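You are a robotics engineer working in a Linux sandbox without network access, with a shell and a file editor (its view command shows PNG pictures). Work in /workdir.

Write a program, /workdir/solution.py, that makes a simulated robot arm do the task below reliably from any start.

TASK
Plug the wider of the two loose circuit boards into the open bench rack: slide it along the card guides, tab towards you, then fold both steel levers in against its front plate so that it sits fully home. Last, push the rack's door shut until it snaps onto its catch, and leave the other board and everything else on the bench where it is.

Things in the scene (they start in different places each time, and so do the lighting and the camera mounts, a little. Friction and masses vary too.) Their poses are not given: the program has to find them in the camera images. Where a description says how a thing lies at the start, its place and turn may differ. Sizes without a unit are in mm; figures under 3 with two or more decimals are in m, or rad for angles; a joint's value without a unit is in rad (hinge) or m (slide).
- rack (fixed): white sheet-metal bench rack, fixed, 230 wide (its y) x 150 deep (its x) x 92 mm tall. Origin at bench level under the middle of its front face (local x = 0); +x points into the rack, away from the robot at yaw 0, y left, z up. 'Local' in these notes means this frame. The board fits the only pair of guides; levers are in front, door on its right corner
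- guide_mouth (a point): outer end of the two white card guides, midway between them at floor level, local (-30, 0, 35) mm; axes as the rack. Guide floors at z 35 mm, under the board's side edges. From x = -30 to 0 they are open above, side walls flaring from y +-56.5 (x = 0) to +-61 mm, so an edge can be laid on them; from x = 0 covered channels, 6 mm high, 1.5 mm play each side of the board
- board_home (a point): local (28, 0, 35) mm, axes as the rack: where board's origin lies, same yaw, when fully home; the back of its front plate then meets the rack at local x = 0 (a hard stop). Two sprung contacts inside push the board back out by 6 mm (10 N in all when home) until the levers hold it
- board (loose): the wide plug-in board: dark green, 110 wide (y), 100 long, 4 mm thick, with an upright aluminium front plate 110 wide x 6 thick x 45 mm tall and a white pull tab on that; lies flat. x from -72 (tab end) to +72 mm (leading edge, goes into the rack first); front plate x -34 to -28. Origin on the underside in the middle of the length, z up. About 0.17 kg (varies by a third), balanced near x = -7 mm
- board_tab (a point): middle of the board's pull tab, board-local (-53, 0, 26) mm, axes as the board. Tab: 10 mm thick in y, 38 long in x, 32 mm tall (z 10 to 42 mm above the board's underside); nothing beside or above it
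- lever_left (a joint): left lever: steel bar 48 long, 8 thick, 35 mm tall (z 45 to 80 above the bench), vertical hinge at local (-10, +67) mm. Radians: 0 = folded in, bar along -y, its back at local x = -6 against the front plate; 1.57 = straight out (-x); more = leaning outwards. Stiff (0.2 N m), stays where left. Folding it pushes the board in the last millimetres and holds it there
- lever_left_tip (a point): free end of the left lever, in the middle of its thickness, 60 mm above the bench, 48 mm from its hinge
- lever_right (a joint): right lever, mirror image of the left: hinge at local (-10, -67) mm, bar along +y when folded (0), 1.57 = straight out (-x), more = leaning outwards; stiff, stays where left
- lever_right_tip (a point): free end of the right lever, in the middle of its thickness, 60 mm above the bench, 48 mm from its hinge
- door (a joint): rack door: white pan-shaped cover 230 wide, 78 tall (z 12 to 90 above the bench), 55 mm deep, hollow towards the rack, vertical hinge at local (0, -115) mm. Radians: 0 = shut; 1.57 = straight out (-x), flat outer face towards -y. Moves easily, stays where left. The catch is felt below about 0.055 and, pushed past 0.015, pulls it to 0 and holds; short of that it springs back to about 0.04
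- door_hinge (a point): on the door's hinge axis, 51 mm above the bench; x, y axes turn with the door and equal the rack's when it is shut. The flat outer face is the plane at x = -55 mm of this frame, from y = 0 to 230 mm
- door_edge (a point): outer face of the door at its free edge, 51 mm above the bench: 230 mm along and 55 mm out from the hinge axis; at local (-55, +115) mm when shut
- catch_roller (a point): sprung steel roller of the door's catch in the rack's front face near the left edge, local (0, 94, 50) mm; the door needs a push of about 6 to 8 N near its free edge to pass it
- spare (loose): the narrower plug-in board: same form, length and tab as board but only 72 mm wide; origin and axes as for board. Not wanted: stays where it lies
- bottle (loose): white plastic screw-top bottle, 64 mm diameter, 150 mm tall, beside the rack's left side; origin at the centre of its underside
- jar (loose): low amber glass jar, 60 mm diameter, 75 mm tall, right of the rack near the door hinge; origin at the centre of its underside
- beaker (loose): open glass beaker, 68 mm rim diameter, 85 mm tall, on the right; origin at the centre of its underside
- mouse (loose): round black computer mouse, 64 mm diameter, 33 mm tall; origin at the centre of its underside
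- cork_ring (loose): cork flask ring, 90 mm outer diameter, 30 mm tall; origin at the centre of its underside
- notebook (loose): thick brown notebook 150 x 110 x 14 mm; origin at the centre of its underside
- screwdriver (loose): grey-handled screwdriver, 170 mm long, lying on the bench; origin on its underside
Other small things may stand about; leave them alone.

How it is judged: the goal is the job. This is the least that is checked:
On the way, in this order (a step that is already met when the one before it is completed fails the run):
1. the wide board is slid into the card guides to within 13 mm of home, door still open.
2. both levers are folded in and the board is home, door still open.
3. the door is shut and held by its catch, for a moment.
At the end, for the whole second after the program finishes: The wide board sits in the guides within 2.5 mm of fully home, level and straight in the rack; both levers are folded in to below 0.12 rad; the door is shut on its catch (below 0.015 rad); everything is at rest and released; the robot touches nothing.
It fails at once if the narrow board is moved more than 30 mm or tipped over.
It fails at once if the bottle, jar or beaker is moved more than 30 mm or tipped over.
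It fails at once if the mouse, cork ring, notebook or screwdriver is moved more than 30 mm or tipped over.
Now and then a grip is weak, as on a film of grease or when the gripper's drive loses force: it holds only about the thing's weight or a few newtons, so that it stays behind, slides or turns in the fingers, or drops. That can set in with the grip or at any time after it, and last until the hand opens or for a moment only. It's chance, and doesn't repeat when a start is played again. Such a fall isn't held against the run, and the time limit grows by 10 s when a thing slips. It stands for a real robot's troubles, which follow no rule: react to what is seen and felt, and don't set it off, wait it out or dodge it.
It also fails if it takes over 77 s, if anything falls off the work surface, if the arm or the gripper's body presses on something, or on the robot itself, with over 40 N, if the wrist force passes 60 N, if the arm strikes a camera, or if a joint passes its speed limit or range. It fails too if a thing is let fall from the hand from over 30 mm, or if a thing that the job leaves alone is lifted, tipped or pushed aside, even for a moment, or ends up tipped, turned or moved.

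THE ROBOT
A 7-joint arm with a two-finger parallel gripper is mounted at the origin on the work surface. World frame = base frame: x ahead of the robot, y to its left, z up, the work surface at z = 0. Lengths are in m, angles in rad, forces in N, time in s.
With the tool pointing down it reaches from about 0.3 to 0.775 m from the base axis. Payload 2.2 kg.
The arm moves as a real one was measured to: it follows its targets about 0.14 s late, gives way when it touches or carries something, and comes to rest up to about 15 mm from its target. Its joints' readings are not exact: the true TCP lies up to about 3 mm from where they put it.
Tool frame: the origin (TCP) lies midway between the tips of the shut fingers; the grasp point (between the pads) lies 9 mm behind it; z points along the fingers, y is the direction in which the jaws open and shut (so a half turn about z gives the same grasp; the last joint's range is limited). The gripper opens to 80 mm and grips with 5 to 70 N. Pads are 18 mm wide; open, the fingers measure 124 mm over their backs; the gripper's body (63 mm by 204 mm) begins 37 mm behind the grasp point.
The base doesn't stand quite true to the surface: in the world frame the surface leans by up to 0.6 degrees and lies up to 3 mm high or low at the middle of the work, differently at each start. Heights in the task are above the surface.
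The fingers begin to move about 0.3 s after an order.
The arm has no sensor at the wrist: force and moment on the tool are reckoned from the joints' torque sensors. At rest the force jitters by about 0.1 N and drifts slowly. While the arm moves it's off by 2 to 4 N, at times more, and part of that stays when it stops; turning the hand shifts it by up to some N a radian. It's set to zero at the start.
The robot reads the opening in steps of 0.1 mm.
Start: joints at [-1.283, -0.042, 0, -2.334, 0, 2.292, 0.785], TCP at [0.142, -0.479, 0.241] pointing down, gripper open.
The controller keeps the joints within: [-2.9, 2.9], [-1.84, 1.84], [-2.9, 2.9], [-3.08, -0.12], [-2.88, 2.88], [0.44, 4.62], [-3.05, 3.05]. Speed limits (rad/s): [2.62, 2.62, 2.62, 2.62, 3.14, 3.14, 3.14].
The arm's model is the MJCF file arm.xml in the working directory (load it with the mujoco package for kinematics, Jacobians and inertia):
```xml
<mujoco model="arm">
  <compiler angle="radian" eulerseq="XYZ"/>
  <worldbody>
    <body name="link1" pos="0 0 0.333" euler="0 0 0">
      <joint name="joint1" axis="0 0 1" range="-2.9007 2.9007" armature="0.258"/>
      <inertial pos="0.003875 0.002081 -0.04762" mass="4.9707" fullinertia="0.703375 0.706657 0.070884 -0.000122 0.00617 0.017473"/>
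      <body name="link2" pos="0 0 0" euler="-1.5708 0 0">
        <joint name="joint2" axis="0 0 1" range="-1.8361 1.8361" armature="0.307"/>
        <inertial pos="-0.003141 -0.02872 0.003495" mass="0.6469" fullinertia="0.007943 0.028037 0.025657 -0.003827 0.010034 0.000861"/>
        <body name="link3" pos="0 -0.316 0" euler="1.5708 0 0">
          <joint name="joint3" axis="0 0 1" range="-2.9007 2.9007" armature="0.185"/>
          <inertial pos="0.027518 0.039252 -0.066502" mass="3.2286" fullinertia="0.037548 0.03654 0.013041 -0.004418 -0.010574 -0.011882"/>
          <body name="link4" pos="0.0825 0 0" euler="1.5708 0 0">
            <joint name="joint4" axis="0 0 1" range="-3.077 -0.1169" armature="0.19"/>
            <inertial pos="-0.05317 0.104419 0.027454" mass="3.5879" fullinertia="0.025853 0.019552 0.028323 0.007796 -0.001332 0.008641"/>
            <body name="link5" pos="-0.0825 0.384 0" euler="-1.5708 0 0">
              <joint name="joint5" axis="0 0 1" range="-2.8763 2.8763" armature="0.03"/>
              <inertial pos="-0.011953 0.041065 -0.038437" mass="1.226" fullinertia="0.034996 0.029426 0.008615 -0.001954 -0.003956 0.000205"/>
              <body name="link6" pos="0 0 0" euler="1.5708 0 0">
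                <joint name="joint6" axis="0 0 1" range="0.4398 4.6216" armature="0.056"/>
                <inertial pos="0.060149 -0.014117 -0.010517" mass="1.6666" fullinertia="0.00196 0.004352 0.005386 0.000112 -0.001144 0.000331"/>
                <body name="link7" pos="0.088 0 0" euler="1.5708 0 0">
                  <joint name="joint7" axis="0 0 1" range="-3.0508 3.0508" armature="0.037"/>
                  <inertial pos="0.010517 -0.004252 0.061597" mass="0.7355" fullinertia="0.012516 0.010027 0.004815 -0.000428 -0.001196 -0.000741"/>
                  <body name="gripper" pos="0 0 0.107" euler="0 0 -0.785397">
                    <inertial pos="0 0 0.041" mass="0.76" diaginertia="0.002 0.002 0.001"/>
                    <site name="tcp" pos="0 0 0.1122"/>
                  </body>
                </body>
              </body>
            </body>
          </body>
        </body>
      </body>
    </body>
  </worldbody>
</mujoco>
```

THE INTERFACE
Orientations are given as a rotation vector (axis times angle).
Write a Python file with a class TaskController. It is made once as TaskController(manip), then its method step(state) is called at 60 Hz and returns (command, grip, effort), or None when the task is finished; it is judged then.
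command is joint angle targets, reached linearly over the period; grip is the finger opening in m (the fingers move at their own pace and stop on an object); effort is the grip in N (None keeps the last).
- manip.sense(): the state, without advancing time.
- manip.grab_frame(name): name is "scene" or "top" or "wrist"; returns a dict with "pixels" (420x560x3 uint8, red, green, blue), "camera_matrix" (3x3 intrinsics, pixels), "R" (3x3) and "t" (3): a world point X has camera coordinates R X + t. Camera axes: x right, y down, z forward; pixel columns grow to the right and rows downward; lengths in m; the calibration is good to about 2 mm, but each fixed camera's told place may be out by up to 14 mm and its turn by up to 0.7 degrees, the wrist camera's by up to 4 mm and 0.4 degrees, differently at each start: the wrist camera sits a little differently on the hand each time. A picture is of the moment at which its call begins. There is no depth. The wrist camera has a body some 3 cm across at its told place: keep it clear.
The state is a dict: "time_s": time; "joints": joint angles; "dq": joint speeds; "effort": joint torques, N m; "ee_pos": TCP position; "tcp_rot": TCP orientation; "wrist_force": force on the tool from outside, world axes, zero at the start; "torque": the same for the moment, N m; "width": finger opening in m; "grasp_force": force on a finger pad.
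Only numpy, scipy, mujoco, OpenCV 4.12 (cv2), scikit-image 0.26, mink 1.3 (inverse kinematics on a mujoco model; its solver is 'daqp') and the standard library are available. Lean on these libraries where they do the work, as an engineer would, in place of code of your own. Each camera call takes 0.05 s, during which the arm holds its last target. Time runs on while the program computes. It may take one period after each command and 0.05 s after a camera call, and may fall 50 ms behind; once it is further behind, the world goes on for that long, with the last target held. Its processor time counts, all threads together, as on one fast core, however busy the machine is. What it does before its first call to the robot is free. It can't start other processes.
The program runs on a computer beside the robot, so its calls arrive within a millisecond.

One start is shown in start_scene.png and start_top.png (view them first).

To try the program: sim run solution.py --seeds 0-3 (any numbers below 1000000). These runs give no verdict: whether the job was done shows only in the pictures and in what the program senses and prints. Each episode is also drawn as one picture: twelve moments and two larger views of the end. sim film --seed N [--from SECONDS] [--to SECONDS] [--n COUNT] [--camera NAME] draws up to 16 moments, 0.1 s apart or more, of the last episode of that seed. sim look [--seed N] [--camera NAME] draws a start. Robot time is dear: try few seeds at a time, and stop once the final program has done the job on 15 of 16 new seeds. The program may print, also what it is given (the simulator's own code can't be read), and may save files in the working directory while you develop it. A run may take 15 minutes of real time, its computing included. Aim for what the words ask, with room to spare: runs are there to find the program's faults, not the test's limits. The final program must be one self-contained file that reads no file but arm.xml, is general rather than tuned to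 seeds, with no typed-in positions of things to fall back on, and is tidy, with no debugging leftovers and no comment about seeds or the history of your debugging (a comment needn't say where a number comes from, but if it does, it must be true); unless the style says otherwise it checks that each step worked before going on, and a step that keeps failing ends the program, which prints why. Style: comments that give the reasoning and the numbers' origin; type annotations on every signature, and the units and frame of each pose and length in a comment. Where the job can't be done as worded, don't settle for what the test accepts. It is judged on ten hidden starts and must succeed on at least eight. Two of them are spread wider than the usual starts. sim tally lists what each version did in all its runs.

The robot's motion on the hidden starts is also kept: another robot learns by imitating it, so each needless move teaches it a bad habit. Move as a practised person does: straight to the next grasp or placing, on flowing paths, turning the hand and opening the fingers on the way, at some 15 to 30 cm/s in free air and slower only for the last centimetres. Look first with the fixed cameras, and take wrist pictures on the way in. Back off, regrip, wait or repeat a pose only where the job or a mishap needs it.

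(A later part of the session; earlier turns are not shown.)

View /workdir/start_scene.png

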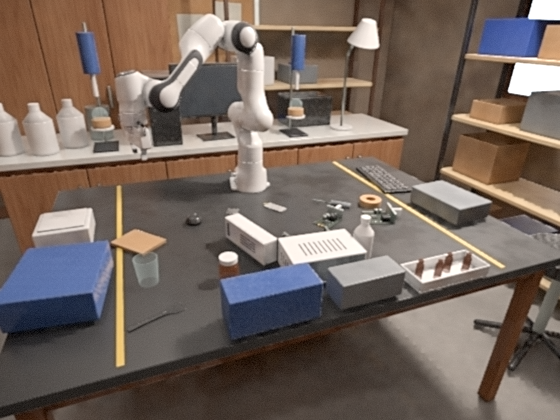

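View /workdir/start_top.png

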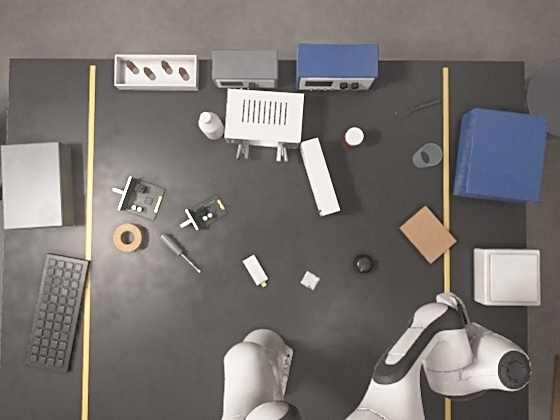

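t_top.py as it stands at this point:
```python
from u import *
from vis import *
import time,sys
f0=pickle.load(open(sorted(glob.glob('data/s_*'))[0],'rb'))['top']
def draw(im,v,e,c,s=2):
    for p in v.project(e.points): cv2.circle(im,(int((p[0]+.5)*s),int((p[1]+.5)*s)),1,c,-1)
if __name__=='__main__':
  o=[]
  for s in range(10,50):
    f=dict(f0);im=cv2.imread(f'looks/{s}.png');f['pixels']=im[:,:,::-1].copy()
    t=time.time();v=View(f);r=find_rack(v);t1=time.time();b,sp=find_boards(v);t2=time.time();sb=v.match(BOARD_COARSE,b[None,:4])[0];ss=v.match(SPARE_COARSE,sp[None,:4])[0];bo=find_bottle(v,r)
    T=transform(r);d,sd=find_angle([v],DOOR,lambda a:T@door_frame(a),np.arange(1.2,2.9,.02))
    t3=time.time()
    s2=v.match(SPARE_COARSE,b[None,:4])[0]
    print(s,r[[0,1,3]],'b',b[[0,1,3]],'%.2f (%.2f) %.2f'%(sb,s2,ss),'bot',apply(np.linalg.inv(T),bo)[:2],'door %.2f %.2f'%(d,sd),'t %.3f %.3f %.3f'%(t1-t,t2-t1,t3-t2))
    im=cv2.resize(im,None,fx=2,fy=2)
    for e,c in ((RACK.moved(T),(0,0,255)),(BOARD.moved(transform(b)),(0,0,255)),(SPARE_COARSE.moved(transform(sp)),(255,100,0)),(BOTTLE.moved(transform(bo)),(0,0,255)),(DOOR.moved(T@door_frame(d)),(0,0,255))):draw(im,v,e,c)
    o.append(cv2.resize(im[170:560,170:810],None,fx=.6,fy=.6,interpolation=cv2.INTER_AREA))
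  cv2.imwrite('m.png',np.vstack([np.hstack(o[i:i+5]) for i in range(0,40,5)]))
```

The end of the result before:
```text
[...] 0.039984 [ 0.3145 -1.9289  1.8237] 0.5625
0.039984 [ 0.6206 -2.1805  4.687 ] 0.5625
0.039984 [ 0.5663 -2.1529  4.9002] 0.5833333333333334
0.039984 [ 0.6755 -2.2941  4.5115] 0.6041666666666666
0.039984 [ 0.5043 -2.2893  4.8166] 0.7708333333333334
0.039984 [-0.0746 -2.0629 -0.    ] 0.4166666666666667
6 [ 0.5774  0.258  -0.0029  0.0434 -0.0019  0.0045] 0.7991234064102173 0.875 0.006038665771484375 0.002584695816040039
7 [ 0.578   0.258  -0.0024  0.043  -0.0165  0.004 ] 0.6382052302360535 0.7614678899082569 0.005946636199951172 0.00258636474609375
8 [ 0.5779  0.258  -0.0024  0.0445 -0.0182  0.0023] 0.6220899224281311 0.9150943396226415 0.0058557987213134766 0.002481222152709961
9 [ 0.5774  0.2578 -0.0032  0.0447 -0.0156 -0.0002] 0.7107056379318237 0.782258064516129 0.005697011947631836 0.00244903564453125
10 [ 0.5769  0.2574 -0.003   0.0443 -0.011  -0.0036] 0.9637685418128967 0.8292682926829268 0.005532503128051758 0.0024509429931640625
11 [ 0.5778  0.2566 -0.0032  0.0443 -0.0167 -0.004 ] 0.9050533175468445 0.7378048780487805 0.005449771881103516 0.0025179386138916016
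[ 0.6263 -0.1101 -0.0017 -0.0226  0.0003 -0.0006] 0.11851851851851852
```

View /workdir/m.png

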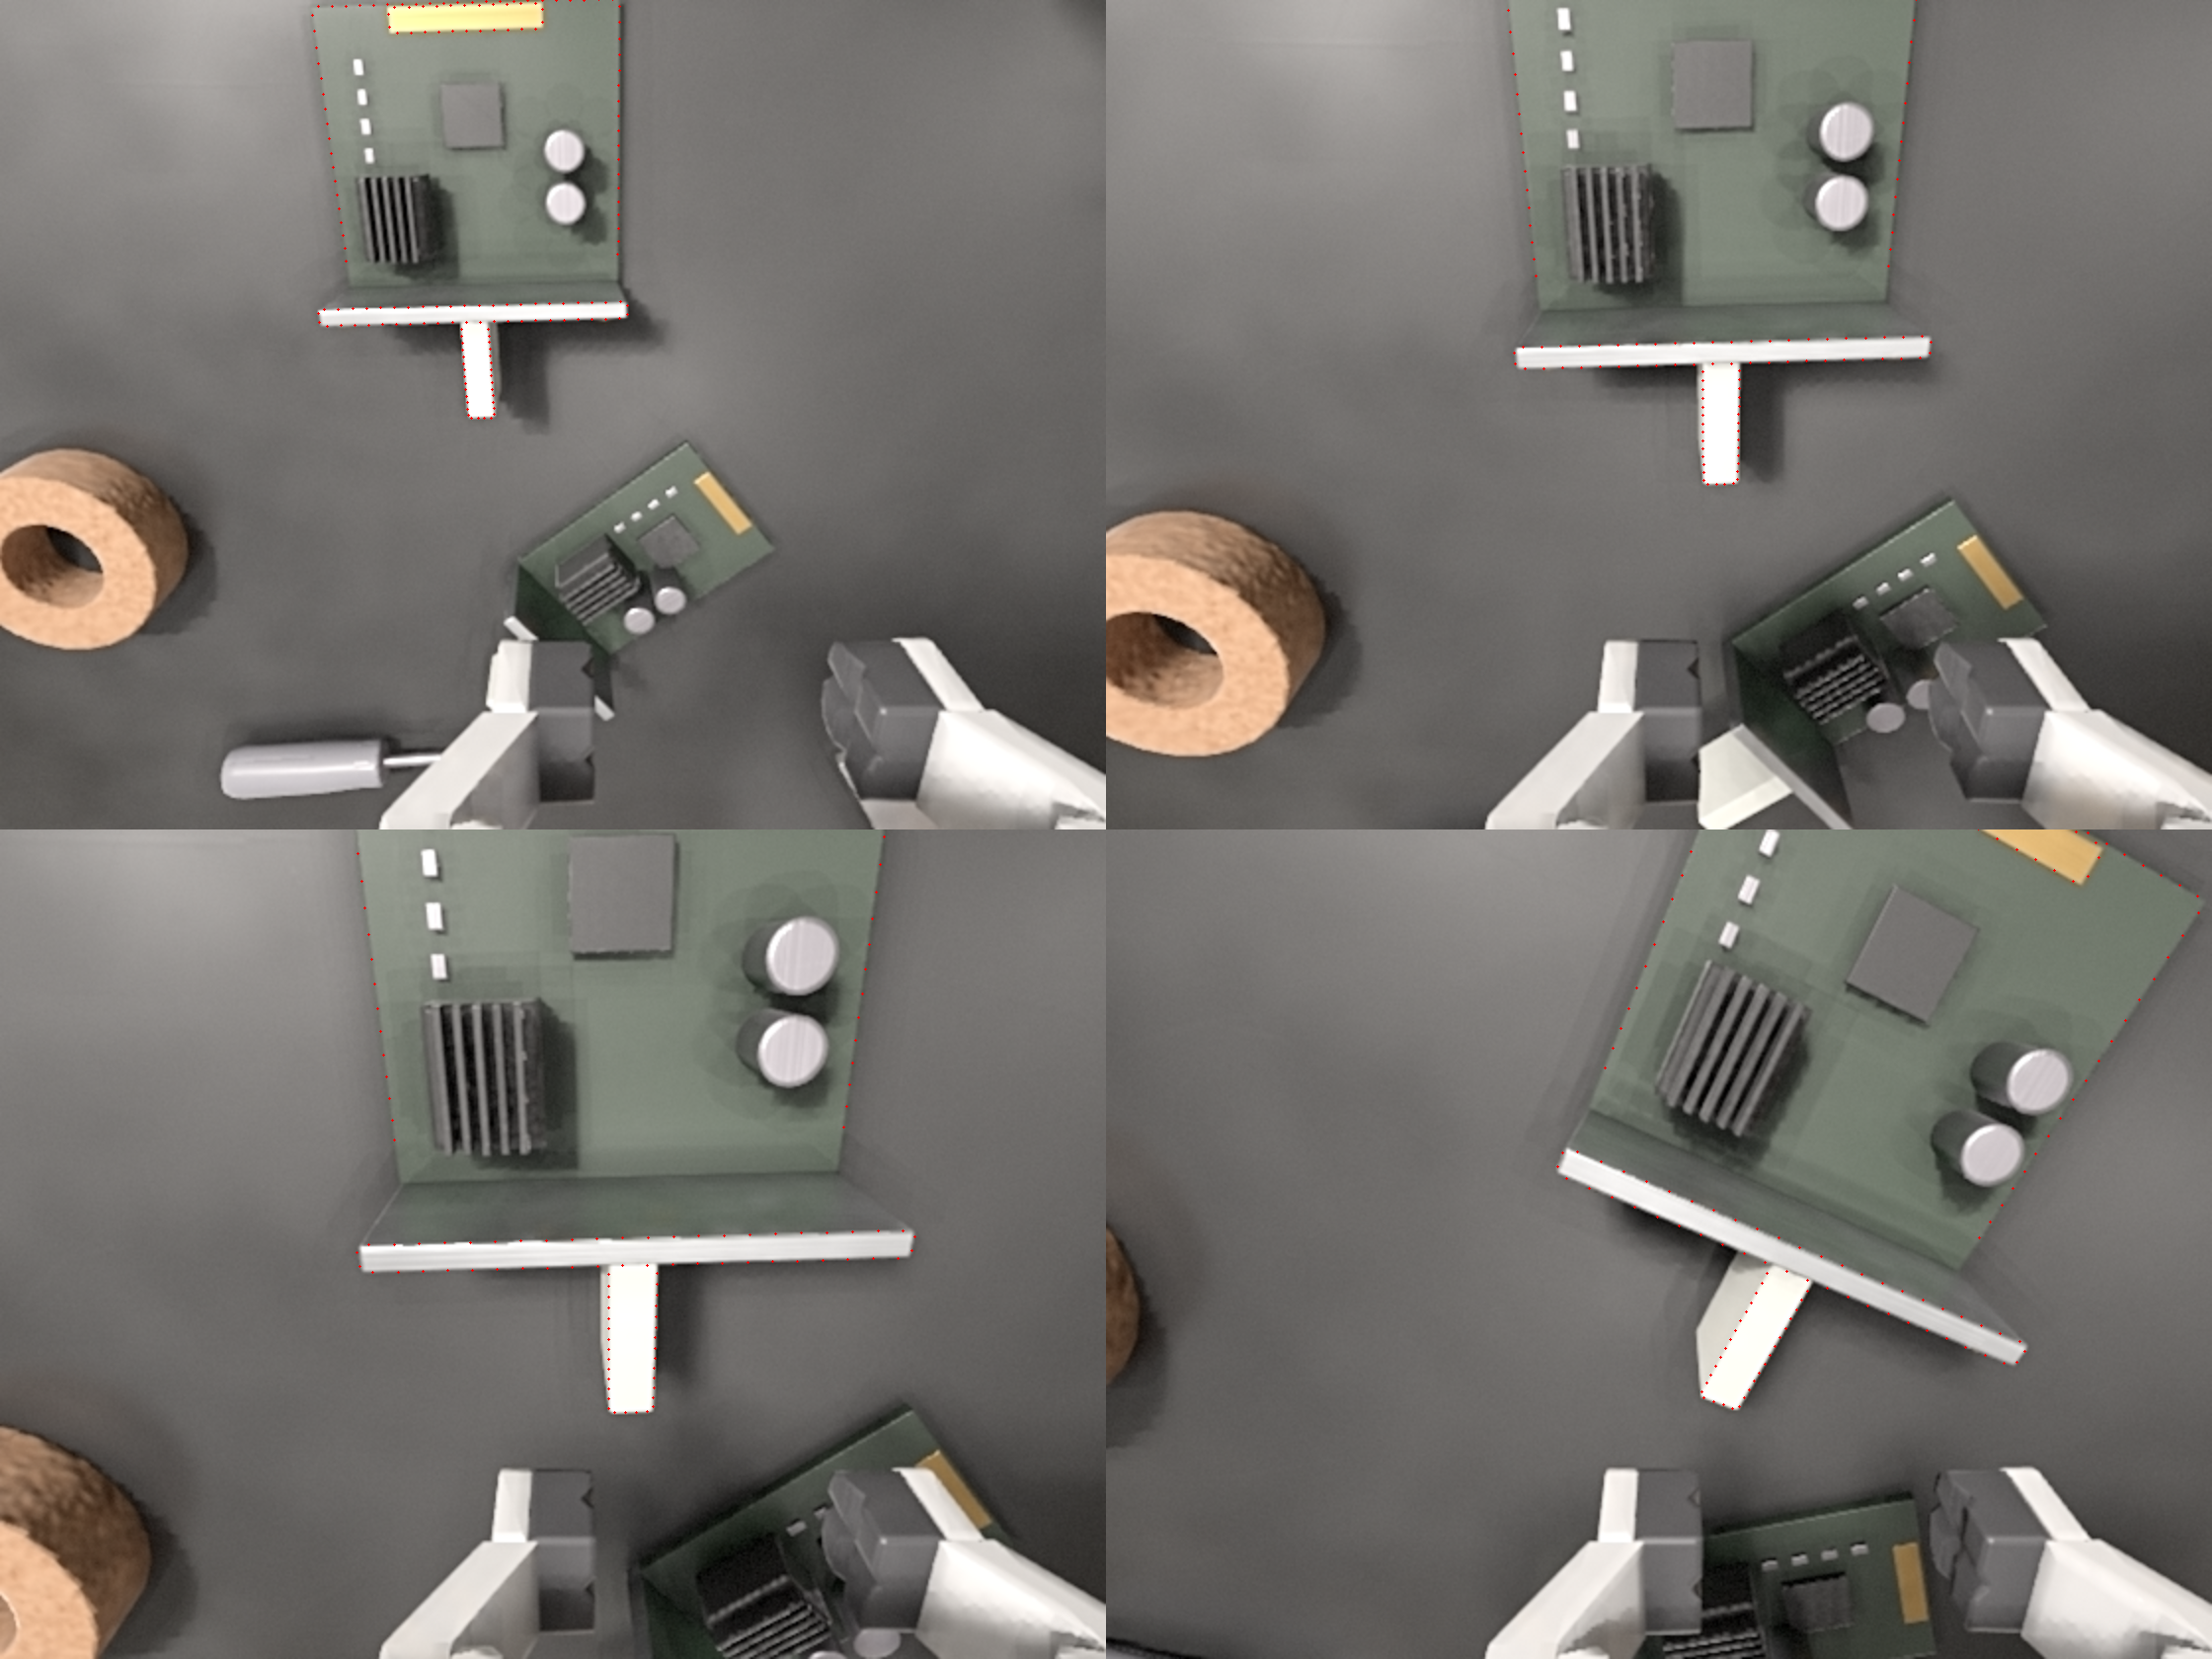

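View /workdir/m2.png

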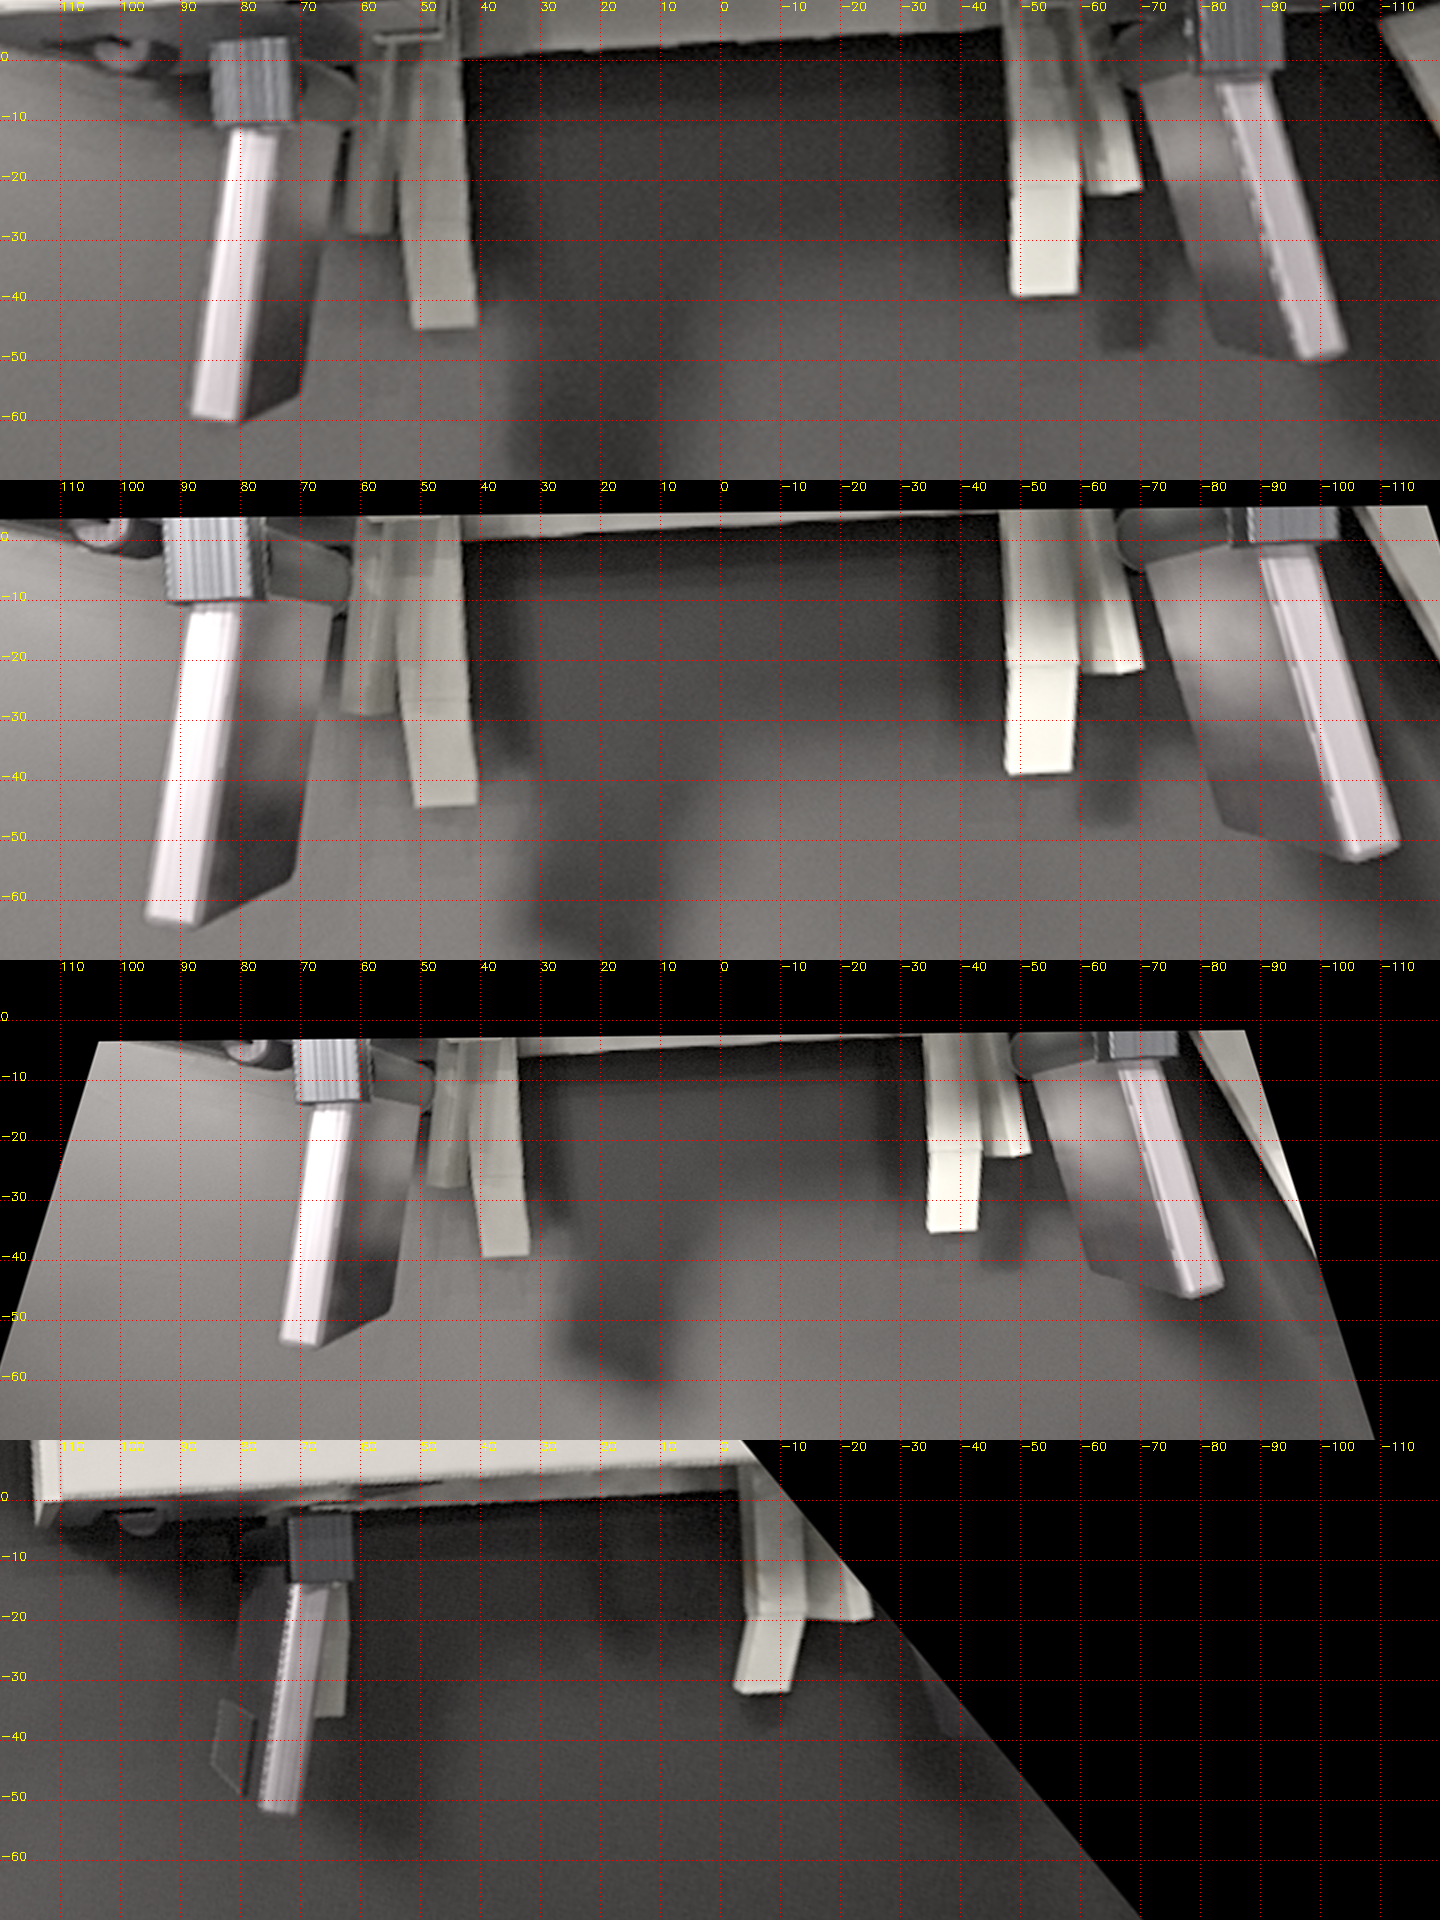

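```bash
cd /workdir; for s in $(seq 10 39); do p=$(sim look --seed $s --camera wrist | awk '{print $2}'); cp $p looks/w$s.png; done
cat > t_f.py <<'E'
from t_top import *
d=pickle.load(open(sorted(glob.glob('data/s_*'))[0],'rb'))
def tool(st):
    T=np.eye(4);T[:3,:3]=Rotation.from_rotvec(st['tcp_rot']).as_matrix();T[:3,3]=st['ee_pos'];return T
S=[];o=[]
for s in range(10,40):
    f=dict(d['wrist']);im=cv2.imread(f'looks/w{s}.png');f['pixels']=im[:,:,::-1].copy()
    v=View(f);T=tool(d['st']);E=finger_edges(.08)
    x,sh=fit([v],lambda s:E.moved(T@transform(-s)),np.array([.001,0,.004]),np.ones(3)*.004,(18,12,6,3,2));print(s,x*1e3,sh);S.append(x*1e3)
    im=cv2.resize(im,None,fx=3,fy=3,interpolation=cv2.INTER_CUBIC);draw(im,v,E.moved(T@transform(-x)),(0,0,255),3);o.append(np.hstack([im[930:1140,480:720],im[930:1140,1440:]]))
print(np.mean(S,0),np.median(S,0),np.std(S,0))
cv2.imwrite('m.png',np.vstack([np.hstack(o[i:i+4]) for i in range(0,28,4)]))
E
python t_f.py
```

View /workdir/m.png

```text
10 [2.2774 0.7566 3.3468] 0.5833333333333334
11 [ 3.0796 -2.486   3.6245] 0.6739130434782609
12 [-1.355  -1.4318  6.4079] 0.6888888888888889
13 [-3.4678  0.1504 10.4812] 0.6190476190476191
14 [ 1.841  -2.6397  5.1684] 0.6
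15 [-1.0557  2.0709  6.8715] 0.723404255319149
16 [ 1.9132 -0.9736  6.7554] 0.6086956521739131
17 [-2.326  -0.619   2.0772] 0.3958333333333333
18 [ 2.09   -2.1952  7.1576] 0.5555555555555556
19 [1.4331 0.5887 4.3904] 0.7083333333333334
20 [-0.6237 -1.9624  5.7607] 0.5777777777777777
21 [-1.3028 -1.6123  5.256 ] 0.8
22 [ 1.5954 -2.1919  3.2045] 0.717391304347826
23 [ 0.5776 -1.8212  7.671 ] 0.7045454545454546
24 [-2.8325  1.3941  2.1544] 0.625
25 [1.7487 0.7957 4.8133] 0.6666666666666666
26 [ 3.0086 -0.9161  5.7195] 0.5217391304347826
27 [ 0.1419 -3.8058  3.0891] 0.7555555555555555
28 [-1.3689  0.3808  2.717 ] 0.7916666666666666
29 [ 1.7316 -2.1461  6.1697] 0.4444444444444444
30 [ 2.7795 -1.9392  2.3317] 0.44680851063829785
31 [-1.7785 -4.1473  3.9317] 0.5454545454545454
32 [-0.2354 -1.0847  5.851 ] 0.5777777777777777
33 [-3.0674 -1.6814  2.9386] 0.6086956521739131
34 [2.2829 0.2428 5.2499] 0.723404255319149
35 [ 2.6586 -2.5875  2.3409] 0.5531914893617021
36 [ 0.1541 -3.2601  2.492 ] 0.7608695652173914
37 [ 1.6681 -0.344   1.9175] 0.6458333333333334
38 [ 1.8966 -2.1383  5.6309] 0.7333333333333333
39 [-1.5938 -3.2748  4.1152] 0.7111111111111111
[ 0.3957 -1.2959  4.6545] [ 1.0053 -1.6468  4.6018] [1.9613 1.5403 2.004 ]
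```

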